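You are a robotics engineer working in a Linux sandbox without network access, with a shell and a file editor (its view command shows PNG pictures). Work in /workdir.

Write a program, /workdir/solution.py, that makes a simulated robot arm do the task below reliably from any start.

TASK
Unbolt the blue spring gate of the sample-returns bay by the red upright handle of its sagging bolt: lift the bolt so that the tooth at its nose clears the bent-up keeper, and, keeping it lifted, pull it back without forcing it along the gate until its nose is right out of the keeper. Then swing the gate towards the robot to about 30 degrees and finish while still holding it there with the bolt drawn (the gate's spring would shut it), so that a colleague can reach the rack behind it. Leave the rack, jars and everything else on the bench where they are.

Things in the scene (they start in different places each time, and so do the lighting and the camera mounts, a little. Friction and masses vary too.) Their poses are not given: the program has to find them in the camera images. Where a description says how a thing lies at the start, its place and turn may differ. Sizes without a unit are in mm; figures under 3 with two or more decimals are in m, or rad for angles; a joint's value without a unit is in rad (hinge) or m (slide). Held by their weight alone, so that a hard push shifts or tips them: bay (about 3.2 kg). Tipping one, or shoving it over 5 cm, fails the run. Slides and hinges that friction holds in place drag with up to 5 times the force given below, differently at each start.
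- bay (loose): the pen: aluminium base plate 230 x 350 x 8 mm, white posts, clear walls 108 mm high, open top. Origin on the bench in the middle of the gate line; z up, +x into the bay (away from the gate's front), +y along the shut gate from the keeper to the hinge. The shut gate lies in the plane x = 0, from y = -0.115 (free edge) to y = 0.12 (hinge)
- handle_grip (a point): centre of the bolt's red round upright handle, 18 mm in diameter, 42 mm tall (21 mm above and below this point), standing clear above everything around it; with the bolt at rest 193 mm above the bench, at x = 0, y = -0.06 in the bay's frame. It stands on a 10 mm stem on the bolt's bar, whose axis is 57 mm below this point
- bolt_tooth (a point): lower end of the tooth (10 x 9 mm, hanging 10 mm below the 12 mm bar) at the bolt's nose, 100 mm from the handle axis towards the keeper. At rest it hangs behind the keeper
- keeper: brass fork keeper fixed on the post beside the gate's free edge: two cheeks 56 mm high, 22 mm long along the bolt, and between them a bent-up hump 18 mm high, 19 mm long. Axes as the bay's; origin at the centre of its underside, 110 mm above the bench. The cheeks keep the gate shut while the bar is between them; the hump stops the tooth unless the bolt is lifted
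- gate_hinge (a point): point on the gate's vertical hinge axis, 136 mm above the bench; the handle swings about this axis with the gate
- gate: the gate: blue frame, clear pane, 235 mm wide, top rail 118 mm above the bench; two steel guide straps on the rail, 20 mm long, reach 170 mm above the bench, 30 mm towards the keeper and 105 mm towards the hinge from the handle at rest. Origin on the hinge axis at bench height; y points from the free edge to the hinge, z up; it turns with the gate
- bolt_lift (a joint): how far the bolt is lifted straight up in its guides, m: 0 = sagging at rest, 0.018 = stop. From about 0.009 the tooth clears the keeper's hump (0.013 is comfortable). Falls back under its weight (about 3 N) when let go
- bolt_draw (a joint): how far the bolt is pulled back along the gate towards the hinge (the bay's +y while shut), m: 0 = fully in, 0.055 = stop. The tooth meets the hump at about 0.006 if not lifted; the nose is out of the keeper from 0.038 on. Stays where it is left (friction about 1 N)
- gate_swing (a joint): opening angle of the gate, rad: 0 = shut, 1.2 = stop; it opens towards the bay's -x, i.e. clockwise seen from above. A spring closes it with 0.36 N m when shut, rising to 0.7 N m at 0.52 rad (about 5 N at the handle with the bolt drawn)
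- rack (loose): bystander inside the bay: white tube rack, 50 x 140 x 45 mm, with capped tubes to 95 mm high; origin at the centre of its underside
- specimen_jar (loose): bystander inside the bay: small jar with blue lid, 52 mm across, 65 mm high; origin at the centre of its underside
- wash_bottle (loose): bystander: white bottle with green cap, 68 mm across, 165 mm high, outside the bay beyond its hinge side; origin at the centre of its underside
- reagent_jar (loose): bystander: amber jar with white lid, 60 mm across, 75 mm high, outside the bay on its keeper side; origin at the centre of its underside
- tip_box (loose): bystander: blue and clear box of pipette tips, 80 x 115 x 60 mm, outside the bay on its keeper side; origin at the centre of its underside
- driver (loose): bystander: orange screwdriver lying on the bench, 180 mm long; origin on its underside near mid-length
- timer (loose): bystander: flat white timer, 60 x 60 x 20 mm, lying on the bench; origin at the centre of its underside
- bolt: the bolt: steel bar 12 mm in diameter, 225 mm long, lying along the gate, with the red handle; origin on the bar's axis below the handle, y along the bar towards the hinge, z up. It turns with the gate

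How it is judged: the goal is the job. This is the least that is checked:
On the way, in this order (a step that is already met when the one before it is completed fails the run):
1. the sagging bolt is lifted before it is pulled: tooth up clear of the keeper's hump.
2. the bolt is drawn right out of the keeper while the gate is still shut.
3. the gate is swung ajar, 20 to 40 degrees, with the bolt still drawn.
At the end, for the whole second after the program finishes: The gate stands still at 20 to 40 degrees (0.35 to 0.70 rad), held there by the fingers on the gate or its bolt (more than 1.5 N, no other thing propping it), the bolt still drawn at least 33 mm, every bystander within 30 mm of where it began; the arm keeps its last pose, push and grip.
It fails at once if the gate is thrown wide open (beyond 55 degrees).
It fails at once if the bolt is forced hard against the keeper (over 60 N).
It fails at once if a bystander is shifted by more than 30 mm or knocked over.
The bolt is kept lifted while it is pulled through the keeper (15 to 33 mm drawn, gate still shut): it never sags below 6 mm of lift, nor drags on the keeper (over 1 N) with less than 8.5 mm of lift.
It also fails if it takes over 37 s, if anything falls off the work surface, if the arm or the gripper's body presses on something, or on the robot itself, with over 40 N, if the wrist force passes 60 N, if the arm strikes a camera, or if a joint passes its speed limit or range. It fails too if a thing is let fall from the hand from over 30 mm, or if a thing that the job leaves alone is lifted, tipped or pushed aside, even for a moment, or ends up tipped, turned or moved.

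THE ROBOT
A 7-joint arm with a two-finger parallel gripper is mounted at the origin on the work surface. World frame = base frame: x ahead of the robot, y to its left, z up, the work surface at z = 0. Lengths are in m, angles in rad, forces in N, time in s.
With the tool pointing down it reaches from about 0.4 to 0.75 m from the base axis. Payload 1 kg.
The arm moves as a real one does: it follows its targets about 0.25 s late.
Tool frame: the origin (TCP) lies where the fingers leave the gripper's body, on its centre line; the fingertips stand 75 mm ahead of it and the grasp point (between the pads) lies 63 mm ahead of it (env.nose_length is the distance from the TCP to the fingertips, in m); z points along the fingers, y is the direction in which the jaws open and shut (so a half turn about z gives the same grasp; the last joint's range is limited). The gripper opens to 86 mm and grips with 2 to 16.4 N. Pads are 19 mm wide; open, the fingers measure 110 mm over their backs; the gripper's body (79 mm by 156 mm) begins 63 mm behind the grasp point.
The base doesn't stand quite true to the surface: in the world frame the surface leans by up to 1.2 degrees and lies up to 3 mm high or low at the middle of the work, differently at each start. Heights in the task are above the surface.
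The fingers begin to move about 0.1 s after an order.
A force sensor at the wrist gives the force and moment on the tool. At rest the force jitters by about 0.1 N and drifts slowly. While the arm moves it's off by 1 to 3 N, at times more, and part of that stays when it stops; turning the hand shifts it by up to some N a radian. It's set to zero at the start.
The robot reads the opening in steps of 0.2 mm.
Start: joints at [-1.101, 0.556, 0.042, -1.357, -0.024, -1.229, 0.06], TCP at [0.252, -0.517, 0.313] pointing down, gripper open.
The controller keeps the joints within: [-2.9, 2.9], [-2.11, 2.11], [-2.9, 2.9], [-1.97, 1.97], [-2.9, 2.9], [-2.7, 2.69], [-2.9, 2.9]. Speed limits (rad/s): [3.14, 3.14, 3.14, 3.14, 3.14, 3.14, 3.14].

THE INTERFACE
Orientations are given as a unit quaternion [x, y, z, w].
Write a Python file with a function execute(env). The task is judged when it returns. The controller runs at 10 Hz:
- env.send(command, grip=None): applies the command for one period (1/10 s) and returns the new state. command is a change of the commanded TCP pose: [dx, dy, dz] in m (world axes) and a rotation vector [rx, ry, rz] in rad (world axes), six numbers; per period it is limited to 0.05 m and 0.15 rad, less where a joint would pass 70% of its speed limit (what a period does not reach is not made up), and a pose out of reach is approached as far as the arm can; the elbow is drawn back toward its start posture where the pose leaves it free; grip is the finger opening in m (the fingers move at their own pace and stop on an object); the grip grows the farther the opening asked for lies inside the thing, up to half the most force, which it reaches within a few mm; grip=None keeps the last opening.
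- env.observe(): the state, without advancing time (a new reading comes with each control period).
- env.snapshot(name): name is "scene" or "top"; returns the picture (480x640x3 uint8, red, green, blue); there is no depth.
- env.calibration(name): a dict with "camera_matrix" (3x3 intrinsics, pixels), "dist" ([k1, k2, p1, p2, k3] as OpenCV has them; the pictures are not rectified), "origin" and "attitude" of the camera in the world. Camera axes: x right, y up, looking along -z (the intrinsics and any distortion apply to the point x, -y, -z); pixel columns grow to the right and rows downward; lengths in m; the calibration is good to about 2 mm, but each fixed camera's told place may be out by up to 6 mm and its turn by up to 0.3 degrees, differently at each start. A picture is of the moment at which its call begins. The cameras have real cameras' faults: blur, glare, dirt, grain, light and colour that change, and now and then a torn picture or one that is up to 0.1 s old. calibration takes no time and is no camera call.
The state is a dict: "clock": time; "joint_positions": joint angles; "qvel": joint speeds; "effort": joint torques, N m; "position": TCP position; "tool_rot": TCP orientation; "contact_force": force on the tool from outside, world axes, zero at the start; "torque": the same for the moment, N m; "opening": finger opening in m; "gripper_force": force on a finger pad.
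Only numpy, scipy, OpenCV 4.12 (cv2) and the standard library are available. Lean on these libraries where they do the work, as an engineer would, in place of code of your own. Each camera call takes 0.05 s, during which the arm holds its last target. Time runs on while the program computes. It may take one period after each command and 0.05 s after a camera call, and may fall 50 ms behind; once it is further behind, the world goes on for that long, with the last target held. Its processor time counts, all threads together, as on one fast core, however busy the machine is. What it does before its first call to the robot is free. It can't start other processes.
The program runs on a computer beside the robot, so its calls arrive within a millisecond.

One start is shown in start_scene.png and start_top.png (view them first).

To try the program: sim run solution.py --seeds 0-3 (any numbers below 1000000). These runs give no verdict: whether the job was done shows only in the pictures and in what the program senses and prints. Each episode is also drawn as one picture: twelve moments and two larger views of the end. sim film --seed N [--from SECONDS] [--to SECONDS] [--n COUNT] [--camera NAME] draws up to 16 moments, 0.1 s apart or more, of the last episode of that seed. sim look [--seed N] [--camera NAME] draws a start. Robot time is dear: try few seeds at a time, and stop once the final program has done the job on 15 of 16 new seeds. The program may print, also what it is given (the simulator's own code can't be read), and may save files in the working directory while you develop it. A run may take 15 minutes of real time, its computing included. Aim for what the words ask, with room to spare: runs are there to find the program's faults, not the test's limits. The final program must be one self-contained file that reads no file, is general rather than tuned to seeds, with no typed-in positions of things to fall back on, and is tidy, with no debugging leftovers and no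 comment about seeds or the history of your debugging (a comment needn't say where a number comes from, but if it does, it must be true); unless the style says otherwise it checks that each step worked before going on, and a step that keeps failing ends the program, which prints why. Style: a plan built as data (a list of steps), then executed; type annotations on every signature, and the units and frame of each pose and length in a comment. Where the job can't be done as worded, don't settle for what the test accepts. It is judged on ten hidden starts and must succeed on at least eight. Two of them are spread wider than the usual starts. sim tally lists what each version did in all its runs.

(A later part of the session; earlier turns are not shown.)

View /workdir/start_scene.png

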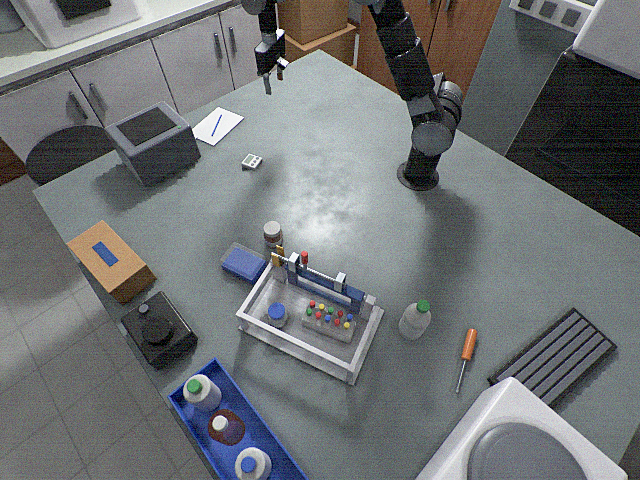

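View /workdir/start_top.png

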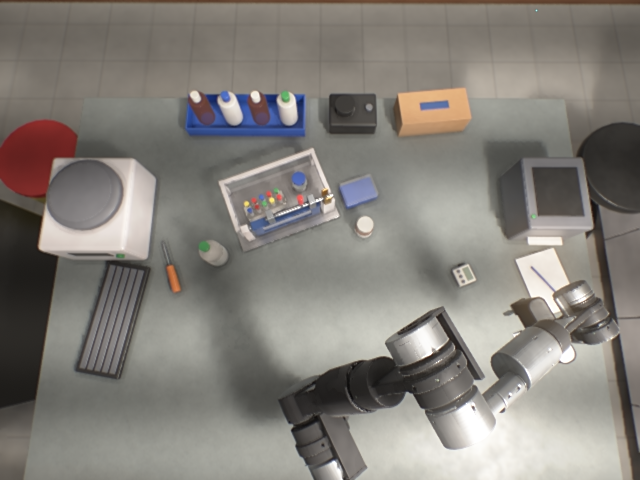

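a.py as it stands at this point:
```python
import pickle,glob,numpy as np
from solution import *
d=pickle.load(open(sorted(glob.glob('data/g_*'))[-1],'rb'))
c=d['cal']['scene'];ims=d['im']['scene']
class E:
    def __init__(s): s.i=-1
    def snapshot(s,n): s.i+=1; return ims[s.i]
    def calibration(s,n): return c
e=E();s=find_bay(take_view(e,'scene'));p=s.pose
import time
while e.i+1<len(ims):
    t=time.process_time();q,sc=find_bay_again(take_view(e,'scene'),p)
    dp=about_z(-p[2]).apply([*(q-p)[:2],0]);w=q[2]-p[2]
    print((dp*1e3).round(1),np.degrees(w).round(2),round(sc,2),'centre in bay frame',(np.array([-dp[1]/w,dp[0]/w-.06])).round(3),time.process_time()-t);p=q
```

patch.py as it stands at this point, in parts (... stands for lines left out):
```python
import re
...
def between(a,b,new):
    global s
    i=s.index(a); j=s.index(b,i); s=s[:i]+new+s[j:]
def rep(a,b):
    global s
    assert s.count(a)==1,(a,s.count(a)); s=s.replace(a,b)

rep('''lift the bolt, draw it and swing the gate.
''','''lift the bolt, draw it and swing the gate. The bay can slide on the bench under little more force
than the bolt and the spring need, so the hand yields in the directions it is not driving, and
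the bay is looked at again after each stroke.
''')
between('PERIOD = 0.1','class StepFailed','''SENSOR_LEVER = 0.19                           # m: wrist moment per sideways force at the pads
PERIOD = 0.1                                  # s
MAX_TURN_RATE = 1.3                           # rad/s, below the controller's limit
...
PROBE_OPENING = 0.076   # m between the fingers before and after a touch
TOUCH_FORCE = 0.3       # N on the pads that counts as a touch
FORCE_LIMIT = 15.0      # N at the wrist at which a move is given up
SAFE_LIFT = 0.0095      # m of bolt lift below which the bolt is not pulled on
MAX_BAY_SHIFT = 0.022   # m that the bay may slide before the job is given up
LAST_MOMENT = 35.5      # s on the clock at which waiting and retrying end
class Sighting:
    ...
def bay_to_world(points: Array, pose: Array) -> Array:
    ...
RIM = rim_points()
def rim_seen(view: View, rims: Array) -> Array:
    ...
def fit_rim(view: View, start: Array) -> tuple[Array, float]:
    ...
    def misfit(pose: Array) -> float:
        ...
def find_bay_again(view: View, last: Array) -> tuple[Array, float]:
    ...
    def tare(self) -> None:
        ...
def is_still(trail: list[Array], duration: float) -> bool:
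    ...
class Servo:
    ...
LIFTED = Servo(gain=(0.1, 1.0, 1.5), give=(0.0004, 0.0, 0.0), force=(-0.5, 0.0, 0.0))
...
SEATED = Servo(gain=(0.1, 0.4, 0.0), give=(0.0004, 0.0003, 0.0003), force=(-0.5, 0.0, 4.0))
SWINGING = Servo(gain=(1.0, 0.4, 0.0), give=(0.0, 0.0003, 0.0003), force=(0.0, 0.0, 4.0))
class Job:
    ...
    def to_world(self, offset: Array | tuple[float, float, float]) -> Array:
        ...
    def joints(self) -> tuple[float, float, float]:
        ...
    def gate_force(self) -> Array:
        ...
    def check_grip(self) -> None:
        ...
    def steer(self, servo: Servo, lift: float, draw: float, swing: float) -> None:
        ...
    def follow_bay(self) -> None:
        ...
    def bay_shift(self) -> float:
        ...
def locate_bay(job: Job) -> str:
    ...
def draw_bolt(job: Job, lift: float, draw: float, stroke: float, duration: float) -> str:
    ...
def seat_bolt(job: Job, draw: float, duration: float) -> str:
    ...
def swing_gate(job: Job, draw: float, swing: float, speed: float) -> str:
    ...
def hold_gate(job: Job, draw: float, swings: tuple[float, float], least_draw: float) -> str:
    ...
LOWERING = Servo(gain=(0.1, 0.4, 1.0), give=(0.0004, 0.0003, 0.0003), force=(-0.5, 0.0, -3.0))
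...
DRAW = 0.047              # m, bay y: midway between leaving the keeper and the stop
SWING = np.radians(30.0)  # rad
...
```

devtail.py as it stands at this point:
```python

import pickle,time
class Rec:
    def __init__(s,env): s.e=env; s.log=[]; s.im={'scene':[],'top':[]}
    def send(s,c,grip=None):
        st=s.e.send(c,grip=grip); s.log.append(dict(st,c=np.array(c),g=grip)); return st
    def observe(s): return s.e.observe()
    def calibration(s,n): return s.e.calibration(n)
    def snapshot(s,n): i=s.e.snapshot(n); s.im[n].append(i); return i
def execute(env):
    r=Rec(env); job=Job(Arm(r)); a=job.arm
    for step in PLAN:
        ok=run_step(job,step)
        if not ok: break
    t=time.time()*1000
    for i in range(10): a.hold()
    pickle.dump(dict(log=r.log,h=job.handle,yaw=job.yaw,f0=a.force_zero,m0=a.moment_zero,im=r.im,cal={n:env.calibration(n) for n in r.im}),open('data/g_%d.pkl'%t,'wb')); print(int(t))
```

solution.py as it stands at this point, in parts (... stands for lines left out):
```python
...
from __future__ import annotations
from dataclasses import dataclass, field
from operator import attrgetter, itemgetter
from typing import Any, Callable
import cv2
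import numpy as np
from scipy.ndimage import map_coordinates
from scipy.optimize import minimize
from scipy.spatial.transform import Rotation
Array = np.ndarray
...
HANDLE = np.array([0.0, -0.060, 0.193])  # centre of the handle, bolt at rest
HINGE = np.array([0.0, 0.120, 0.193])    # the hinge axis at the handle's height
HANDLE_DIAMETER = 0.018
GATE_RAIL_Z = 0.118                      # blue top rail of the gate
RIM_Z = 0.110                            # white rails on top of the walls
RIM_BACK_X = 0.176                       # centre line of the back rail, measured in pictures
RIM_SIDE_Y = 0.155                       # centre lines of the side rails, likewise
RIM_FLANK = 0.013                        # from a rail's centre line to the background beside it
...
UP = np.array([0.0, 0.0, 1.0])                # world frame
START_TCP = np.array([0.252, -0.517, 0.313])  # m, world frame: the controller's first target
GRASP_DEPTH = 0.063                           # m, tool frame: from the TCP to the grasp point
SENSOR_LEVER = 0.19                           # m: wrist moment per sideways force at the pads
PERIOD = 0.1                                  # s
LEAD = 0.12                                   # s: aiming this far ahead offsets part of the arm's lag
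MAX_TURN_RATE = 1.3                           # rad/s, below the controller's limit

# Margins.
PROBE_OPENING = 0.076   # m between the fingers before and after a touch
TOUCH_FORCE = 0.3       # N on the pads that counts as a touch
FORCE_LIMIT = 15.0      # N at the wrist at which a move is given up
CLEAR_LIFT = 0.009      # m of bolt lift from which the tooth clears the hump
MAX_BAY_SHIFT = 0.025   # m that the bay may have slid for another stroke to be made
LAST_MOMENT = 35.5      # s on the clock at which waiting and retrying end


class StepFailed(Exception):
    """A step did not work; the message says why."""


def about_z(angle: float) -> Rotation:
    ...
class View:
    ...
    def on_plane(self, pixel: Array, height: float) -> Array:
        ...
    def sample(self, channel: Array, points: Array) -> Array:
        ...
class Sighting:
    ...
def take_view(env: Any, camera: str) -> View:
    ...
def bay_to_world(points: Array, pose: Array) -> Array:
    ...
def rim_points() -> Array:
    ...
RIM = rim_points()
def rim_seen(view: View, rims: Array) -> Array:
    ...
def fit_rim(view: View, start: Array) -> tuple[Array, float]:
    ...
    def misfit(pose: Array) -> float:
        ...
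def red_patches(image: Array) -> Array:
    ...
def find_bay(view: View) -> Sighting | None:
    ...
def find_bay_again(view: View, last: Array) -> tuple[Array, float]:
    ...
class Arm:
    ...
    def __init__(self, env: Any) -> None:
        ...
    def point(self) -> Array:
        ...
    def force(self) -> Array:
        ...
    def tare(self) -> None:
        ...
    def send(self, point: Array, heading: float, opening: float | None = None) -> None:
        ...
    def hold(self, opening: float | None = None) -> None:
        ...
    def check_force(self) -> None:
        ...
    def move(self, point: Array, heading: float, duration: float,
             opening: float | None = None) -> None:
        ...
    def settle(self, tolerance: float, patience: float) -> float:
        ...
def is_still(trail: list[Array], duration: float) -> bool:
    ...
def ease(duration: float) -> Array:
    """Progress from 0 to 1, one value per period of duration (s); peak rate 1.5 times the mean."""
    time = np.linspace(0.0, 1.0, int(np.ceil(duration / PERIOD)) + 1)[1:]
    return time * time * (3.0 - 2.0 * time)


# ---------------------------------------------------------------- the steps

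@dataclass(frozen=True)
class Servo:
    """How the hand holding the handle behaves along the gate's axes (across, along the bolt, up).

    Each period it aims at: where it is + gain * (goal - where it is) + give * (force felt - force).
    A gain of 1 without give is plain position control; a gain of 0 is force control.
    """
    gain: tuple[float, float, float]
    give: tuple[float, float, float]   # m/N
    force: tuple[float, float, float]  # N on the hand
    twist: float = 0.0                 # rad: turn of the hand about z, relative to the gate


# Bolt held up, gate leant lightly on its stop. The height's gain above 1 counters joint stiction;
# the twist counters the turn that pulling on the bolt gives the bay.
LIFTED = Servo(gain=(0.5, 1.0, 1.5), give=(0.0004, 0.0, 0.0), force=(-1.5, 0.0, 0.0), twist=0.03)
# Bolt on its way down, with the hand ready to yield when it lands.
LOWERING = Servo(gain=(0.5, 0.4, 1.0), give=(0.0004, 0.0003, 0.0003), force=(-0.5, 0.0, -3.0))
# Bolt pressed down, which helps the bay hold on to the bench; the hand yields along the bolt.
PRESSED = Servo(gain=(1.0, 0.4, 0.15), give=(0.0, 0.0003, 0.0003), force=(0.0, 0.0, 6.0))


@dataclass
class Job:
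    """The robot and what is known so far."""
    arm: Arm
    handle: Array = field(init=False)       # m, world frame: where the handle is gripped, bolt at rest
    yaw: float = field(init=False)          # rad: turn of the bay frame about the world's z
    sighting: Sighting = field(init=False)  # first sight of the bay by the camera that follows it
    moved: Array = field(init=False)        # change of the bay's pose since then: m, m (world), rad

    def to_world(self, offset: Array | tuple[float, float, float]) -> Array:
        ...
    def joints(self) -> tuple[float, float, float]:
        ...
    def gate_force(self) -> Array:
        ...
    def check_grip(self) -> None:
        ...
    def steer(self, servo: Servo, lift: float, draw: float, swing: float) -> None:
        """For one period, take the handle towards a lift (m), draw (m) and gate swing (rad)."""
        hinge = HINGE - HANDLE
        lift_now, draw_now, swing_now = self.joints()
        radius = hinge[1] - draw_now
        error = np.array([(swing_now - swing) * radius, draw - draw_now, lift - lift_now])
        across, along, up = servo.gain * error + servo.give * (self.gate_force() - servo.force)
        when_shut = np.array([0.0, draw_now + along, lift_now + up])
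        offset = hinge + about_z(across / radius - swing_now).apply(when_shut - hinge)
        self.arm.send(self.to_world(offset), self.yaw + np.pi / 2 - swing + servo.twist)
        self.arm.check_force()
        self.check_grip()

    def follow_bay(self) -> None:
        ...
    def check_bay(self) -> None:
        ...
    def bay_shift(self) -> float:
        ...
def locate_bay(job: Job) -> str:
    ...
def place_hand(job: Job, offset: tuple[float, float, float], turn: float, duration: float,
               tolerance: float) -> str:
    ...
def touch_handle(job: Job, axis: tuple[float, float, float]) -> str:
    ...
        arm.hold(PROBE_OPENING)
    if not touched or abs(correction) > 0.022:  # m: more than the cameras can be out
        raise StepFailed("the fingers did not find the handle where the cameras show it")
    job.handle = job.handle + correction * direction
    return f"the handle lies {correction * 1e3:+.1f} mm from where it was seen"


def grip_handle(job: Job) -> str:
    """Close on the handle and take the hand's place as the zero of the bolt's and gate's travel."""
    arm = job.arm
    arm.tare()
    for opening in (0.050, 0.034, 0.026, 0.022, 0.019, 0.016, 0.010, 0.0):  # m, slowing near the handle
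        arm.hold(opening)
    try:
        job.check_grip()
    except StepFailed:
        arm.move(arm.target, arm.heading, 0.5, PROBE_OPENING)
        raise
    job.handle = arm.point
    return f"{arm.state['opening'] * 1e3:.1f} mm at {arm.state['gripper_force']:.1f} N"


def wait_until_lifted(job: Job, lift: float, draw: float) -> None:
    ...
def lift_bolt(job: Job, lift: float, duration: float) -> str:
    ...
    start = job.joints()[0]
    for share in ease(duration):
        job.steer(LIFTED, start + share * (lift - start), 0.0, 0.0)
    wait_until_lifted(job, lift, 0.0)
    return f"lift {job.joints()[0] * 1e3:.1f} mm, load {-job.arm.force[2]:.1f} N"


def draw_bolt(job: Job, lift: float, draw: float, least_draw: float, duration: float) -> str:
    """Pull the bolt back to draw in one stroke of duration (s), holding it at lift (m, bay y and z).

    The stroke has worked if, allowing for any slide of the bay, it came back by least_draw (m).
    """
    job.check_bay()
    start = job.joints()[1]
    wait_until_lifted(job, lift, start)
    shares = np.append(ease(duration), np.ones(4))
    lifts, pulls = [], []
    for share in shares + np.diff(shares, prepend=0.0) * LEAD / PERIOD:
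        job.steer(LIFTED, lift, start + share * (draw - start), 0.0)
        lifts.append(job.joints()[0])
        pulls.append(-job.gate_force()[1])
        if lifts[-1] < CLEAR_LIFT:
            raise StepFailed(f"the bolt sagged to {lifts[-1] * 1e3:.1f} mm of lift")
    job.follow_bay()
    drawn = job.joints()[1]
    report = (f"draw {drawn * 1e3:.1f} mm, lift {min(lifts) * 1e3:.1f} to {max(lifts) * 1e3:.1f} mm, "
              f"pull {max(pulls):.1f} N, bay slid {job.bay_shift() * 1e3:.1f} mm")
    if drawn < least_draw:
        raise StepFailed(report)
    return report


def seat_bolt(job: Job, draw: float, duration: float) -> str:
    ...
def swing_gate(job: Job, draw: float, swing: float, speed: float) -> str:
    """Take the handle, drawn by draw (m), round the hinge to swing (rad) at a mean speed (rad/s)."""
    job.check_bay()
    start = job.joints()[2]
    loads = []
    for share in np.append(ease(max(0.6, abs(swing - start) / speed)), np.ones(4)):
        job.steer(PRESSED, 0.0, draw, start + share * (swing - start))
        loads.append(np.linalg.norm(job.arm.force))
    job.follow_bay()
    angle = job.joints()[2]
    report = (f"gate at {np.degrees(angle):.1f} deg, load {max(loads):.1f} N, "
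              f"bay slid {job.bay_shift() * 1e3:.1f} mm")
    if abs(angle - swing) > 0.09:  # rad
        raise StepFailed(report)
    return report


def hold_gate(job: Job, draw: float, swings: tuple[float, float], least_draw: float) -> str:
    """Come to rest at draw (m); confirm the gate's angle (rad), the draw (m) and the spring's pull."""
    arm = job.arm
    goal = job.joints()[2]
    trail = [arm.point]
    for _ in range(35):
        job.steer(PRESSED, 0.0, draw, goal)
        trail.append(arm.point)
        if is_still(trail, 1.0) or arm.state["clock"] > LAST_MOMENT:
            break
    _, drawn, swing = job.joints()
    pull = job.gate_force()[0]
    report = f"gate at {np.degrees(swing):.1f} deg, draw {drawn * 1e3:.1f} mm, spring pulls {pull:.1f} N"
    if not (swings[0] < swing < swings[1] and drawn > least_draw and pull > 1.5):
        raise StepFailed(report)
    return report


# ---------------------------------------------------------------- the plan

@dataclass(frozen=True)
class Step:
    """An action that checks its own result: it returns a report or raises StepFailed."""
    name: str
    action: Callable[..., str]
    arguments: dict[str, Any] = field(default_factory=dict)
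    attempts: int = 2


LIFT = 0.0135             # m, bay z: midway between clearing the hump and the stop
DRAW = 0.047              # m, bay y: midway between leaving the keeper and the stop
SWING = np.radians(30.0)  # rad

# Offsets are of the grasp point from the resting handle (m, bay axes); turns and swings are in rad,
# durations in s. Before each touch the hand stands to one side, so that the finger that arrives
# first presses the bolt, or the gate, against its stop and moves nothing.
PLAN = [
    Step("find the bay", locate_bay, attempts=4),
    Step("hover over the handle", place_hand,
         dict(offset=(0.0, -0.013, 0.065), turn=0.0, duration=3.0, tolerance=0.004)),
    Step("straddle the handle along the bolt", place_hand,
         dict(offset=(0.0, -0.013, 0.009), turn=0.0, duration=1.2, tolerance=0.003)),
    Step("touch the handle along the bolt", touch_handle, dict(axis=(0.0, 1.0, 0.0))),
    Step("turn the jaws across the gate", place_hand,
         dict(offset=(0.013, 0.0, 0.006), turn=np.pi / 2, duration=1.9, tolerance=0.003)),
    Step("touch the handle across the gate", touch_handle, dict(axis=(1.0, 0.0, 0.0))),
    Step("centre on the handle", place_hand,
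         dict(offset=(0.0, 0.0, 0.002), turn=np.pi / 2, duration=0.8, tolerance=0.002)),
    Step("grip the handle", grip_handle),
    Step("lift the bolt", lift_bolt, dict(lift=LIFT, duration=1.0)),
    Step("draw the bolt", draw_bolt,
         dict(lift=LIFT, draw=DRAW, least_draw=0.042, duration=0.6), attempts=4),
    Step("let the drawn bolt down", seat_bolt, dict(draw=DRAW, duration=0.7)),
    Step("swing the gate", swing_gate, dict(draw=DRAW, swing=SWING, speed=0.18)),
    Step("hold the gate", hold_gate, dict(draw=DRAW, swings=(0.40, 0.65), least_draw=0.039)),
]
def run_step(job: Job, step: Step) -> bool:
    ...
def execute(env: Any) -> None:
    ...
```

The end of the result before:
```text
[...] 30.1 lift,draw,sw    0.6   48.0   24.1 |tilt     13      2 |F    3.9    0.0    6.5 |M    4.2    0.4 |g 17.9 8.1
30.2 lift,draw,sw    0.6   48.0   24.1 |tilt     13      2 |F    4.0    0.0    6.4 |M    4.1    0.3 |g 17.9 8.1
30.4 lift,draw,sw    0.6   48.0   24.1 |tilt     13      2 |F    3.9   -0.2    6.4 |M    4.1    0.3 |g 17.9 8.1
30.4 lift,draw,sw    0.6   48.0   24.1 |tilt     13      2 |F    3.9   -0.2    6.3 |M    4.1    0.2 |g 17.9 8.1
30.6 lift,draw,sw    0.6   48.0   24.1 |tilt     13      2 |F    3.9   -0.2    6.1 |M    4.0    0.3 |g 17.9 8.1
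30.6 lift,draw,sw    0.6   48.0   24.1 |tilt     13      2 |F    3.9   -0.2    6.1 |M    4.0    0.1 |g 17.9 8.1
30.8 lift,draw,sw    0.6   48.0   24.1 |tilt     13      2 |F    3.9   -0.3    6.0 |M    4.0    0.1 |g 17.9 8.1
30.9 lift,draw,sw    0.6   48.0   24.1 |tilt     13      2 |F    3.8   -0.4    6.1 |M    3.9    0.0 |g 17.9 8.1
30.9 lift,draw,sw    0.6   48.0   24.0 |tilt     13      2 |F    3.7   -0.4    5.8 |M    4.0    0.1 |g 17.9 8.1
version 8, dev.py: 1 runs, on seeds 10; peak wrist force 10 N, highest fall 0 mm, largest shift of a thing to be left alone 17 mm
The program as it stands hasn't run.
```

```bash
cd /workdir; cat > a.py <<'E'
import pickle,glob,numpy as np,sys
from scipy.spatial.transform import Rotation as R
np.set_printoptions(suppress=True,linewidth=220)
d=pickle.load(open(sys.argv[1],'rb'))
t=np.array([0.252,-0.517,0.313])
for i,l in enumerate(d['log']):
    t=t+l['c'][:3]
    if l['clock']>float(sys.argv[2]) and i%2==0: print('%.1f'%l['clock'],((l['position']-t)*1e3).round(1),(R.from_quat(l['tool_rot']).apply([0,0,1])[:2]*1e3).round(),l['joint_positions'].round(3),l['effort'].round(1),(l['contact_force']-d['f0']).round(1),(l['torque']-d['m0'])[2].round(2))
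E
python3 a.py $(ls data/g_* | tail -1) 17
```

```text
17.1 [-0.9  0.4 -2.8] [ 1. -0.] [-0.363  0.672  0.095 -1.306 -0.064 -1.166 -1.426] [  0.4 -26.6  -1.9  12.8  -0.5  -1.1  -0.3] [ 1.1 -0.1 -3. ] -0.11
17.2 [-0.8  0.2 -5.9] [-2.  0.] [-0.363  0.672  0.096 -1.3   -0.064 -1.174 -1.435] [ -1.  -33.9   0.6  12.9  -1.1  -1.1  -0.3] [ 0.8 -0.5 -2.8] -0.1
17.4 [-0.7  0.2 -8.1] [-5.  1.] [-0.363  0.672  0.096 -1.293 -0.064 -1.185 -1.439] [ -2.  -46.8   2.1  12.9  -1.1  -1.1  -0.3] [ 1.9 -0.5 -3. ] -0.12
17.6 [-0.7  0.1 -4. ] [-3.  0.] [-0.363  0.665  0.096 -1.286 -0.064 -1.196 -1.44 ] [ -2.6 -44.4   1.9  12.9  -0.9  -1.   -0.3] [ 0.3 -0.4 -3.1] -0.11
17.9 [-0.5  0.   1.1] [-2. -0.] [-0.363  0.662  0.096 -1.283 -0.064 -1.201 -1.441] [ -1.9 -44.5   0.8  13.1  -0.3  -0.8  -0.3] [ 0.9  0.  -3.1] -0.08
18.1 [-0.5 -0.   1.5] [-2.  0.] [-0.363  0.662  0.096 -1.283 -0.064 -1.201 -1.442] [ -0.  -43.   -2.3  11.9   0.3   0.6  -0.3] [ 0.8 -0.5 -2.9] -0.09
18.2 [-0.1  0.   1.3] [-1.  1.] [-0.363  0.662  0.095 -1.284 -0.062 -1.2   -1.443] [  2.6 -40.7  -5.3  11.    0.5   0.9  -0.3] [-0.6 -0.5 -2.7] -0.09
18.4 [-3.1 -7.2  1.2] [1. 2.] [-0.362  0.662  0.092 -1.284 -0.059 -1.198 -1.444] [  4.1 -39.2  -5.7   9.9   0.2   1.   -0.2] [-0.8  0.6 -2.7] -0.07
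18.6 [-14.4 -31.8   1.9] [-1. -7.] [-0.351  0.662  0.086 -1.283 -0.064 -1.197 -1.43 ] [ 10.5 -30.9  -1.7  13.1   0.6   0.6   0.2] [-2.4 -6.  -3.6] -0.06
18.9 [-12.1 -24.6   4. ] [ 3. -6.] [-0.312  0.663  0.087 -1.277 -0.063 -1.2   -1.393] [  5.8 -21.3   1.7  13.9  -0.   -0.3   0.1] [-1.9 -3.5 -3.7] -0.08
19.1 [-1.4 -2.1  1.8] [ 1. -3.] [-0.286  0.671  0.089 -1.268 -0.063 -1.203 -1.368] [  4.7 -24.3   3.6  13.8  -0.   -0.3   0.1] [-1.9 -2.6 -2.2] -0.09
19.2 [-0.3  0.4 -0.3] [ 0. -1.] [-0.283  0.673  0.091 -1.267 -0.062 -1.204 -1.366] [  4.5 -24.    3.6  14.    0.3  -0.3   0.1] [-1.7 -2.9 -2.8] -0.09
19.6 [-0.4  0.3  0.3] [-1. -1.] [-0.283  0.673  0.091 -1.265 -0.062 -1.206 -1.366] [  4.  -23.8   2.1  14.1   1.1  -0.3  -0.2] [-2.1 -2.9 -2.9] -0.07
19.8 [-0.2  0.4  0.6] [-1.  1.] [-0.283  0.674  0.09  -1.264 -0.06  -1.208 -1.355] [  6.7 -23.7  -3.5  14.2   1.5   0.    0.3] [-3.5 -3.8 -2. ] 0.04
20.0 [-2.4 -3.8  0. ] [-1.  1.] [-0.279  0.675  0.086 -1.263 -0.056 -1.207 -1.344] [  6.4 -23.9  -3.5  14.3   1.4   0.3   0.3] [-2.8 -4.5 -2.7] 0.09
20.2 [-3.4 -6.2  0.2] [-0. -0.] [-0.273  0.677  0.084 -1.26  -0.056 -1.208 -1.333] [  6.8 -24.   -3.1  14.5   1.6  -0.1   0.3] [-2.7 -4.4 -2.4] 0.04
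20.4 [-1.2 -1.8  0.5] [1. 0.] [-0.264  0.679  0.084 -1.255 -0.056 -1.209 -1.323] [  6.2 -24.2  -2.8  14.3   1.4  -0.2   0.2] [-2.4 -3.8 -2.9] -0.09
20.6 [-0.3  0.4  0.5] [0. 0.] [-0.262  0.679  0.084 -1.254 -0.056 -1.21  -1.322] [  6.2 -24.1  -2.9  14.2   1.3  -0.2   0.2] [-2.5 -3.7 -2.3] -0.06
20.8 [-0.2  0.4  0.5] [0. 0.] [-0.262  0.679  0.084 -1.254 -0.056 -1.21  -1.322] [  5.7 -23.9  -3.4  14.1   1.4  -0.2  -0. ] [-2.5 -3.8 -2.2] -0.09
21.1 [-0.5  0.2  0.3] [0. 1.] [-0.261  0.68   0.082 -1.253 -0.054 -1.21  -1.318] [  6.2 -23.9  -3.8  14.1   1.1  -0.2   0.2] [-2.3 -2.8 -2.2] -0.03
21.4 [-1.  -1.   0.2] [-0.  0.] [-0.259  0.681  0.079 -1.252 -0.053 -1.211 -1.307] [  5.8 -24.1  -3.8  14.3   1.2  -0.1   0.3] [-2.6 -3.2 -2.3] 0.08
21.6 [-3.2 -5.4  0.3] [-1. -1.] [-0.257  0.682  0.078 -1.251 -0.053 -1.212 -1.299] [  7.  -24.1  -3.2  14.5   1.3  -0.1   0.3] [-2.8 -4.1 -2.8] 0.06
21.8 [-2.6 -4.2  0.3] [-1. -1.] [-0.251  0.684  0.078 -1.247 -0.053 -1.214 -1.291] [  6.1 -24.3  -1.3  14.5   1.1  -0.1   0.3] [-2.7 -3.5 -3.4] 0.09
21.9 [-0.8 -0.7  0.5] [-0. -1.] [-0.246  0.685  0.078 -1.245 -0.053 -1.215 -1.286] [  6.  -24.5   0.7  14.5   0.7  -0.    0.3] [-2.6 -4.2 -2.7] 0.06
22.1 [-0.7 -0.6  0.5] [-0. -0.] [-0.246  0.685  0.078 -1.244 -0.053 -1.215 -1.286] [  5.5 -24.8   2.5  14.3   0.4   0.    0.3] [-2.9 -3.9 -2.8] 0.08
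22.5 [0.4 0.8 0.5] [-0. -0.] [-0.246  0.685  0.079 -1.244 -0.053 -1.215 -1.285] [  5.1 -25.6   3.9  13.8   0.    0.2   0.3] [-2.7 -4.1 -2.5] 0.07
22.7 [0.4 0.8 4.1] [ 0. -0.] [-0.246  0.685  0.079 -1.244 -0.053 -1.214 -1.269] [  6.3 -23.2  -2.2  11.8   1.5   1.5   0.3] [-2.6 -4.  -2.8] 0.07
22.9 [1.3 1.1 6.2] [2. 3.] [-0.244  0.687  0.076 -1.246 -0.049 -1.209 -1.261] [  5.8 -24.3  -4.    8.1   1.1   1.9   0.3] [-4.4 -2.2 -2.1] 0.09
23.1 [0.8 0.8 3.9] [3. 2.] [-0.242  0.691  0.074 -1.254 -0.048 -1.196 -1.258] [  5.  -24.4  -4.5   7.9   0.9   1.4   0.3] [-2.4 -2.3 -1.8] 0.09
23.3 [0.1 0.9 2.6] [3. 2.] [-0.242  0.693  0.073 -1.257 -0.048 -1.191 -1.256] [  4.6 -24.3  -4.7   7.6   0.4   1.3   0.3] [-1.7 -2.  -2.2] 0.09
23.5 [0.1 0.8 2.2] [2. 2.] [-0.241  0.695  0.073 -1.258 -0.048 -1.189 -1.255] [  4.  -24.4  -4.8   7.5  -0.4   1.2   0.3] [-1.8 -1.6 -2.1] 0.09
23.7 [0.1 0.8 2.1] [2. 2.] [-0.241  0.696  0.073 -1.26  -0.048 -1.186 -1.255] [  3.4 -24.3  -4.8   7.3  -1.2   1.    0.3] [-1.  -1.3 -2.3] 0.12
23.9 [0.  0.8 2. ] [1. 1.] [-0.241  0.697  0.073 -1.262 -0.049 -1.183 -1.254] [  2.7 -24.2  -4.9   7.2  -1.3   1.    0.3] [-0.6 -1.2 -2.3] 0.1
24.1 [-0.   0.7  2. ] [2. 1.] [-0.241  0.697  0.073 -1.262 -0.05  -1.182 -1.254] [  1.9 -22.3  -5.1   6.5  -1.3   1.2   0.3] [-1.6 -0.7  1.4] 0.09
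24.3 [1. 0. 1.] [2. 0.] [-0.241  0.697  0.073 -1.263 -0.05  -1.181 -1.253] [  1.8 -21.9  -5.6   5.9  -1.3   1.4   0.3] [-1.8 -0.3  3.9] 0.11
24.5 [ 3.1 -1.4  0.3] [ 3. -0.] [-0.24   0.697  0.071 -1.265 -0.049 -1.179 -1.245] [  3.2 -27.8  -6.    4.7  -0.6   1.1   0.3] [-0.9  0.9  6.9] 0.1
24.7 [ 6.3 -3.5 -0.9] [ 6. -4.] [-0.236  0.696  0.066 -1.268 -0.049 -1.173 -1.228] [  2.8 -39.9  -6.1   2.9   0.6   0.7   0.3] [ 0.3  0.8 11. ] 0.09
24.9 [ 9.  -5.3 -1. ] [ 9. -6.] [-0.23   0.691  0.058 -1.277 -0.044 -1.164 -1.2  ] [  3.6 -39.7  -6.    2.6   0.7  -0.    0.3] [ 3.2 -0.1  7.4] 0.08
25.1 [ 9.8 -6.3 -0.5] [ 9. -6.] [-0.221  0.684  0.046 -1.292 -0.037 -1.156 -1.165] [  3.6 -39.2  -5.8   2.6   0.9  -0.    0.3] [ 3.  -0.3  6.9] 0.08
25.3 [10.4 -7.4 -0.3] [10. -7.] [-0.21   0.675  0.033 -1.31  -0.028 -1.146 -1.123] [  3.8 -38.6  -5.8   2.4   0.9  -0.    0.3] [ 3.1 -0.9  7. ] 0.1
25.5 [10.6 -8.3 -0.5] [10. -8.] [-0.198  0.666  0.019 -1.329 -0.02  -1.135 -1.076] [  3.9 -38.4  -5.6   2.4   1.   -0.1   0.3] [ 2.7 -1.8  8.9] 0.12
25.7 [10.4 -9.  -0.3] [10. -8.] [-0.185  0.656  0.005 -1.349 -0.01  -1.126 -1.025] [  4.1 -38.4  -5.6   2.5   1.1  -0.1   0.3] [ 1.4 -1.4  7.1] 0.09
25.9 [10.  -9.6 -0.5] [10. -9.] [-0.17   0.647 -0.008 -1.368 -0.002 -1.116 -0.972] [  4.2 -38.1  -5.5   2.5   1.1  -0.1   0.3] [ 3.1 -2.6  7.1] 0.1
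26.1 [ 9.3 -9.9 -0.1] [10. -9.] [-0.156  0.638 -0.021 -1.385  0.006 -1.106 -0.919] [  4.5 -37.8  -5.3   2.5   1.2  -0.2   0.3] [ 3.4 -2.3  6.7] 0.12
26.3 [ 8.5 -9.8 -0.3] [ 10. -10.] [-0.143  0.631 -0.032 -1.401  0.012 -1.098 -0.868] [  4.6 -37.4  -5.2   2.5   1.3  -0.2   0.3] [ 2.6 -3.2  6.6] 0.11
26.5 [ 7.6 -9.4 -0.2] [ 10. -10.] [-0.131  0.624 -0.041 -1.415  0.017 -1.092 -0.822] [  4.7 -37.3  -5.    2.5   1.4  -0.2   0.3] [ 2.6 -3.   7. ] 0.13
26.7 [ 6.5 -8.5  0.1] [ 10. -11.] [-0.121  0.618 -0.047 -1.426  0.021 -1.087 -0.783] [  4.7 -37.1  -4.9   2.6   1.4  -0.2   0.3] [ 3.1 -3.6  6.7] 0.11
26.9 [ 5.5 -7.3 -0. ] [ 10. -11.] [-0.115  0.614 -0.05  -1.434  0.022 -1.083 -0.752] [  4.8 -36.9  -4.8   2.6   1.4  -0.2   0.3] [ 2.6 -3.6  6.1] 0.1
27.1 [ 4.4 -5.9  0.1] [ 10. -11.] [-0.112  0.611 -0.05  -1.44   0.022 -1.08  -0.734] [  4.6 -36.8  -3.6   2.6   1.2  -0.2   0.4] [ 2.4 -3.4  6. ] 0.11
27.3 [ 3.8 -5.6  0. ] [ 11. -10.] [-0.112  0.61  -0.05  -1.442  0.023 -1.078 -0.726] [  2.3 -37.2  -0.    2.5   0.3  -0.4   0.3] [ 3.6 -2.4  5.9] 0.12
27.6 [-1.   1.1  0.4] [ 10. -10.] [-0.113  0.608 -0.047 -1.444  0.021 -1.078 -0.72 ] [ -3.5 -35.6   3.1   3.6  -0.6  -0.5   0.1] [ 2.6 -3.1  5.8] 0.09
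27.9 [ 0.9 -1.3 -0.5] [ 13. -10.] [-0.124  0.608 -0.035 -1.442  0.014 -1.077 -0.748] [ -2.5 -26.8   2.6   8.1  -0.8  -2.   -0.2] [ 3.5 -2.9  6.1] 0.06
28.1 [ 1.2 -2.3  0.6] [11. -8.] [-0.132  0.609 -0.026 -1.44   0.01  -1.082 -0.762] [ -2.7 -26.9   2.4   8.5  -0.9  -2.1  -0.2] [ 3.8 -2.7  4.1] 0.01
28.2 [ 1.5 -2.7  0.4] [11. -8.] [-0.135  0.608 -0.022 -1.439  0.007 -1.082 -0.764] [ -2.9 -26.6   2.5   8.3  -0.8  -1.9  -0.2] [ 3.8 -2.6  5.3] -0.01
28.4 [ 1.8 -2.9  0.3] [11. -8.] [-0.137  0.608 -0.019 -1.439  0.005 -1.082 -0.764] [ -2.9 -28.2   2.7   7.8  -0.8  -1.8  -0.2] [ 3.6 -2.7  5.8] 0.0
28.6 [ 2.  -3.1  0.1] [11. -9.] [-0.139  0.608 -0.017 -1.439  0.003 -1.082 -0.764] [ -2.9 -30.    2.8   7.4  -0.8  -1.9  -0. ] [ 3.4 -2.5  6.1] 0.01
28.9 [ 2.2 -3.3 -0. ] [11. -9.] [-0.14   0.608 -0.015 -1.439  0.001 -1.083 -0.765] [ -2.8 -31.8   2.9   6.9  -0.7  -2.    0.1] [ 3.2 -2.8  6.5] -0.0
29.1 [ 2.5 -3.5 -0.1] [10. -9.] [-0.142  0.608 -0.013 -1.439 -0.    -1.083 -0.765] [ -2.8 -33.3   2.9   6.4  -0.7  -2.    0.3] [ 3.1 -2.8  6.7] 0.01
29.2 [ 2.6 -3.6 -0.3] [10. -9.] [-0.143  0.608 -0.011 -1.439 -0.002 -1.083 -0.764] [ -2.8 -34.7   3.    5.9  -0.7  -1.8   0.2] [ 2.8 -2.8  7.4] 0.02
29.4 [ 2.7 -3.6 -0.4] [10. -9.] [-0.144  0.608 -0.009 -1.439 -0.003 -1.083 -0.763] [ -2.8 -36.2   3.    5.6  -0.6  -1.8   0.3] [ 2.8 -2.9  7.7] 0.02
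29.6 [ 2.8 -3.7 -0.5] [10. -9.] [-0.145  0.608 -0.007 -1.439 -0.004 -1.084 -0.762] [ -2.8 -37.4   3.1   5.3  -0.6  -1.8   0.2] [ 2.4 -2.9  8.1] 0.03
29.9 [ 2.9 -3.8 -0.6] [10. -9.] [-0.146  0.608 -0.006 -1.439 -0.005 -1.084 -0.762] [ -2.6 -36.6   3.    5.   -0.6  -1.8   0.3] [ 2.7 -3.2  6.7] 0.03
30.1 [ 2.9 -3.8 -0.1] [10. -9.] [-0.147  0.607 -0.004 -1.439 -0.006 -1.084 -0.761] [ -2.7 -36.7   3.    4.5  -0.6  -1.7   0.3] [ 2.5 -3.2  6.6] 0.03
30.2 [ 3.  -3.8 -0.1] [10. -9.] [-0.148  0.607 -0.003 -1.439 -0.007 -1.084 -0.76 ] [ -2.7 -36.8   3.1   3.9  -0.6  -1.4   0.3] [ 2.4 -3.1  6.4] 0.05
30.4 [ 3.  -3.9 -0.1] [ 9. -9.] [-0.149  0.607 -0.001 -1.44  -0.008 -1.084 -0.76 ] [ -2.6 -36.9   3.1   3.6  -0.6  -1.4   0.3] [ 2.3 -3.2  6.3] 0.05
30.6 [ 3.1 -3.9 -0.1] [ 9. -9.] [-0.15   0.607 -0.    -1.44  -0.009 -1.084 -0.759] [ -2.6 -37.1   3.1   3.4  -0.6  -1.4   0.3] [ 2.2 -3.2  6.1] 0.04
30.9 [ 3.1 -3.9 -0.1] [ 9. -9.] [-0.15   0.607  0.001 -1.44  -0.009 -1.085 -0.759] [ -2.6 -37.2   3.1   3.1  -0.6  -1.3   0.3] [ 2.  -3.3  6.1] 0.05
```

```bash
cd /workdir; cat > patch3.py <<'E'
exec(open('patch.py').read().split("rep('''lift the bolt")[0])
rep('''    twist: float = 0.0                 # rad: turn of the hand about z, relative to the gate
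''','')
rep('''# Bolt held up, gate leant lightly on its stop. The height's gain above 1 counters joint stiction;
# the twist counters the turn that pulling on the bolt gives the bay.''','''# Bolt held up, gate leant lightly on its stop.''')
rep('''    A gain of 1 without give is plain position control; a gain of 0 is force control.
''','''    A gain of 1 without give is plain position control, a gain near 0 is force control, and a gain
    above 1 works against the joints' stiction and sag.
''')
rep(", twist=0.03)",")")
rep("PRESSED = Servo(gain=(1.0, 0.4, 0.15), give=(0.0, 0.0003, 0.0003), force=(0.0, 0.0, 6.0))","PRESSED = Servo(gain=(1.6, 0.4, 0.15), give=(0.0, 0.0003, 0.0003), force=(0.0, 0.0, 5.0))")
rep("self.yaw + np.pi / 2 - swing + servo.twist)","self.shut_heading - swing)")
rep('''m, m (world), rad
''','''m, m (world), rad
    shut_heading: float = field(init=False)  # rad, world frame: the gripping hand's, gate shut
''')
rep('''def grip_handle(job: Job) -> str:
    """Close on the handle and take the hand's place as the zero of the bolt's and gate's travel."""''','''def grip_handle(job: Job, twist: float) -> str:
    """Close on the handle and take the hand's place as the zero of the bolt's and gate's travel.

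    From here on the hand is turned by twist (rad, about z), against the turn that the pull on the
    bolt would give the bay.
    """''')
rep('''    job.handle = arm.point
''','''    job.handle = arm.point
    job.shut_heading = arm.heading + twist
''')
rep('Step("grip the handle", grip_handle),','Step("grip the handle", grip_handle, dict(twist=0.03)),')
rep('''least_draw: float, duration: float) -> str:
    """Pull the bolt back to draw in one stroke of duration (s), holding it at lift (m, bay y and z).
''','''least_draw: float, speed: float) -> str:
    """Pull the bolt back to draw (m, bay y) at a mean speed (m/s), holding it at lift (m, bay z).
''')
rep("shares = np.append(ease(duration), np.ones(4))","shares = np.append(ease(max(0.2, (draw - start) / speed)), np.ones(4))")
rep("least_draw=0.042, duration=0.6)","least_draw=0.042, speed=0.08)")
rep("LIFT = 0.0135   ","LIFT = 0.013    ")
rep('''def hold_gate(job: Job, draw: float, swings: tuple[float, float], least_draw: float) -> str:
    """Come to rest at draw (m); confirm the gate's angle (rad), the draw (m) and the spring's pull."""
    arm = job.arm
    goal = job.joints()[2]
    trail = [arm.point]
    for _ in range(35):
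        job.steer(PRESSED, 0.0, draw, goal)
        trail.append(arm.point)
        if is_still(trail, 1.0) or arm.state["clock"] > LAST_MOMENT:
            break
    _, drawn, swing = job.joints()
    pull = job.gate_force()[0]
    report = f"gate at {np.degrees(swing):.1f} deg, draw {drawn * 1e3:.1f} mm, spring pulls {pull:.1f} N"
    if not (swings[0] < swing < swings[1] and drawn > least_draw and pull > 1.5):''','''def hold_gate(job: Job, draw: float, swing: float, least_draw: float) -> str:
    """Come to rest at draw (m) and swing (rad); confirm the angle, least_draw (m) and the spring."""
    arm = job.arm
    trail = [arm.point]
    while not is_still(trail, 1.5):
        if arm.state["clock"] > LAST_MOMENT:
            raise StepFailed("the hand has not come to rest")
        job.steer(PRESSED, 0.0, draw, swing)
        trail.append(arm.point)
    job.follow_bay()
    _, drawn, angle = job.joints()
    pull = job.gate_force()[0]
    report = (f"gate at {np.degrees(angle):.1f} deg, draw {drawn * 1e3:.1f} mm, "
              f"spring pulls {pull:.1f} N, bay slid {job.bay_shift() * 1e3:.1f} mm")
    if abs(angle - swing) > SWING_TOLERANCE or drawn < least_draw or pull < 1.5:  # N''')
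rep("if abs(angle - swing) > 0.09:  # rad","if abs(angle - swing) > SWING_TOLERANCE:")
rep("LAST_MOMENT = 35.5 ","SWING_TOLERANCE = 0.1   # rad that the gate may stand from the angle aimed at\nLAST_MOMENT = 35.5 ")
rep("swings=(0.40, 0.65), least_draw=0.039","swing=SWING, least_draw=0.039")
open('solution.py','w').write(s)
E
python3 patch3.py; python3 - <<'E'
s=open('/workdir/devtail.py').read()
s=s.replace("    for i in range(10): a.hold()\n","""    P=[job.joints()]
    for i in range(11): a.hold(); P.append(job.joints())
    P=np.array(P); print('after: max rate',np.abs(np.diff(P[:,2])).max()*10,P[-1],job.gate_force())
""")
open('/workdir/devtail.py','w').write(s)
E
cat solution.py devtail.py > dev.py; sim run dev.py --seeds 10; sim tally | tail -2;  sim run dev.py --seeds 20-24 | grep -v -e hover -e straddle -e 'turn the' -e centre; sim tally | tail -2
```

```text
seed 10: ran (29.8 s, 0.1 s of it while the program computed)
  peaks (forces smoothed over 0.04 s; joint_speed as a share of its limit): {'wrist_N': 10.59, 'joint_speed': 0.35}
  printed:
     0.0 s  find the bay: handle at [ 0.578 -0.208  0.193], bay turned -24.3 deg, seen by 2 of 2 cameras
     4.1 s  hover over the handle: 0.6 mm from the target
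     6.5 s  straddle the handle along the bolt: 1.8 mm from the target
     8.9 s  touch the handle along the bolt: the handle lies -1.7 mm from where it was seen
    12.3 s  turn the jaws across the gate: 0.8 mm from the target
    14.6 s  touch the handle across the gate: the handle lies +0.9 mm from where it was seen
    16.0 s  centre on the handle: 0.7 mm from the target
    16.8 s  grip the handle: 17.9 mm at 8.2 N
    18.1 s  lift the bolt: lift 14.0 mm, load 3.1 N
    draw the bolt: attempt 1 failed: draw 36.2 mm, lift 12.7 to 16.1 mm, pull 5.2 N, bay slid 10.9 mm
    20.4 s  draw the bolt: draw 45.2 mm, lift 12.9 to 13.4 mm, pull 5.1 N, bay slid 13.0 mm
    22.3 s  let the drawn bolt down: lift 0.1 mm
    25.6 s  swing the gate: gate at 30.2 deg, load 11.4 N, bay slid 11.5 mm
    27.2 s  hold the gate: gate at 30.0 deg, draw 46.6 mm, spring pulls 5.1 N, bay slid 11.6 mm
    after: max rate 0.0016936792002619772 [0.00091941 0.04653166 0.52354859] [5.02613798 0.73858901 3.94406421]
    1799222712781
seed 10 drawn, picture: /workdir/pics/film_15_10.png
1 run
version 9, dev.py: 1 runs, on seeds 10; peak wrist force 11 N, highest fall 0 mm, largest shift of a thing to be left alone 9 mm
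The program as it stands hasn't run.
seed 20: ran (27.6 s, 0.05 s of it while the program computed)
  peaks (forces smoothed over 0.04 s; joint_speed as a share of its limit): {'wrist_N': 10.8, 'joint_speed': 0.34}
  printed:
     0.0 s  find the bay: handle at [ 0.583 -0.117  0.193], bay turned -19.6 deg, seen by 2 of 2 cameras
     8.1 s  touch the handle along the bolt: the handle lies +6.6 mm from where it was seen
    13.3 s  touch the handle across the gate: the handle lies -2.7 mm from where it was seen
    15.6 s  grip the handle: 17.9 mm at 8.2 N
    16.9 s  lift the bolt: lift 13.9 mm, load 2.9 N
    18.1 s  draw the bolt: draw 51.1 mm, lift 12.8 to 15.8 mm, pull 3.1 N, bay slid 2.6 mm
    20.1 s  let the drawn bolt down: lift -0.7 mm
    23.4 s  swing the gate: gate at 29.9 deg, load 9.5 N, bay slid 3.9 mm
    25.1 s  hold the gate: gate at 30.0 deg, draw 48.7 mm, spring pulls 4.7 N, bay slid 3.7 mm
    after: max rate 0.001558764627828113 [-0.00200564  0.04837047  0.52366026] [5.11024935 2.28807975 2.42900881]
    1799222738958
seed 21: ran (29.0 s, 0.05 s of it while the program computed)
  peaks (forces smoothed over 0.04 s; joint_speed as a share of its limit): {'wrist_N': 10.29, 'joint_speed': 0.35}
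  printed:
     0.0 s  find the bay: handle at [0.502 0.01  0.193], bay turned 9.1 deg, seen by 2 of 2 cameras
     9.1 s  touch the handle along the bolt: the handle lies -0.5 mm from where it was seen
    14.6 s  touch the handle across the gate: the handle lies -1.9 mm from where it was seen
    16.9 s  grip the handle: 17.9 mm at 8.2 N
    18.1 s  lift the bolt: lift 13.8 mm, load 3.2 N
    19.4 s  draw the bolt: draw 48.1 mm, lift 12.6 to 14.0 mm, pull 2.3 N, bay slid 0.1 mm
    21.4 s  let the drawn bolt down: lift -0.3 mm
    24.8 s  swing the gate: gate at 28.5 deg, load 8.5 N, bay slid 0.1 mm
    26.4 s  hold the gate: gate at 28.5 deg, draw 48.1 mm, spring pulls 4.1 N, bay slid 0.1 mm
    after: max rate 0.0013053065587154133 [0.00050658 0.04812725 0.49712756] [4.10561114 0.43664678 4.15822619]
    1799222739406
seed 22: ran (29.6 s, 0.05 s of it while the program computed)
  peaks (forces smoothed over 0.04 s; joint_speed as a share of its limit): {'wrist_N': 10.91, 'joint_speed': 0.35}
  printed:
     0.0 s  find the bay: handle at [ 0.604 -0.125  0.193], bay turned -6.4 deg, seen by 2 of 2 cameras
     9.2 s  touch the handle along the bolt: the handle lies -0.4 mm from where it was seen
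    15.1 s  touch the handle across the gate: the handle lies +2.8 mm from where it was seen
    17.2 s  grip the handle: 17.6 mm at 8.2 N
    18.6 s  lift the bolt: lift 14.0 mm, load 2.4 N
    19.9 s  draw the bolt: draw 49.3 mm, lift 13.2 to 13.9 mm, pull 4.0 N, bay slid 0.3 mm
    22.0 s  let the drawn bolt down: lift -0.3 mm
    25.4 s  swing the gate: gate at 28.9 deg, load 11.3 N, bay slid 0.2 mm
    27.1 s  hold the gate: gate at 28.9 deg, draw 47.3 mm, spring pulls 3.6 N, bay slid 0.1 mm
    after: max rate 0.0012975081435262492 [-2.45339874e-04  4.72972197e-02  5.04242793e-01] [3.61741923 2.89800218 5.12024456]
    1799222739354
seed 23: ran (28.9 s, 0.05 s of it while the program computed)
  peaks (forces smoothed over 0.04 s; joint_speed as a share of its limit): {'wrist_N': 11.46, 'joint_speed': 0.35}
  printed:
     0.0 s  find the bay: handle at [0.603 0.055 0.193], bay turned 2.3 deg, seen by 2 of 2 cameras
     8.8 s  touch the handle along the bolt: the handle lies +2.5 mm from where it was seen
    14.4 s  touch the handle across the gate: the handle lies +0.8 mm from where it was seen
    16.6 s  grip the handle: 17.6 mm at 8.2 N
    17.9 s  lift the bolt: lift 14.1 mm, load 3.0 N
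    19.2 s  draw the bolt: draw 47.0 mm, lift 12.8 to 16.1 mm, pull 5.1 N, bay slid 0.2 mm
    21.3 s  let the drawn bolt down: lift -0.5 mm
    24.7 s  swing the gate: gate at 29.1 deg, load 11.0 N, bay slid 0.1 mm
    26.4 s  hold the gate: gate at 29.2 deg, draw 48.1 mm, spring pulls 4.6 N, bay slid 0.1 mm
    after: max rate 0.0023956822361914654 [-0.00140093  0.04808875  0.51020125] [4.53728391 1.39799888 5.42582546]
    1799222739290
seed 24: ran (29.8 s, 0.05 s of it while the program computed)
  peaks (forces smoothed over 0.04 s; joint_speed as a share of its limit): {'wrist_N': 11.41, 'joint_speed': 0.35}
  printed:
     0.0 s  find the bay: handle at [0.544 0.009 0.193], bay turned 25.5 deg, seen by 2 of 2 cameras
     9.4 s  touch the handle along the bolt: the handle lies -5.4 mm from where it was seen
    13.9 s  touch the handle across the gate: the handle lies +0.7 mm from where it was seen
    16.6 s  grip the handle: 17.9 mm at 8.2 N
    17.9 s  lift the bolt: lift 14.0 mm, load 3.9 N
    19.2 s  draw the bolt: draw 49.4 mm, lift 12.6 to 14.0 mm, pull 3.0 N, bay slid 0.3 mm
    21.1 s  let the drawn bolt down: lift 0.4 mm
    24.5 s  swing the gate: gate at 28.5 deg, load 10.5 N, bay slid 0.4 mm
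    27.2 s  hold the gate: gate at 29.5 deg, draw 46.5 mm, spring pulls 5.4 N, bay slid 1.0 mm
    after: max rate 0.012721372477638715 [-0.00090535  0.04651013  0.51727351] [5.67067691 0.76941263 2.07086099]
    1799222759771
seed 20 drawn, picture: /workdir/pics/film_20_20.png
seed 21 drawn, picture: /workdir/pics/film_20_21.png
seed 22 drawn, picture: /workdir/pics/film_20_22.png
seed 23 drawn, picture: /workdir/pics/film_20_23.png
seed 24 drawn, picture: /workdir/pics/film_20_24.png
5 run
version 9, dev.py: 6 runs, on seeds 10,20-24; peak wrist force 12 N, highest fall 0 mm, largest shift of a thing to be left alone 9 mm
The program as it stands hasn't run.
```

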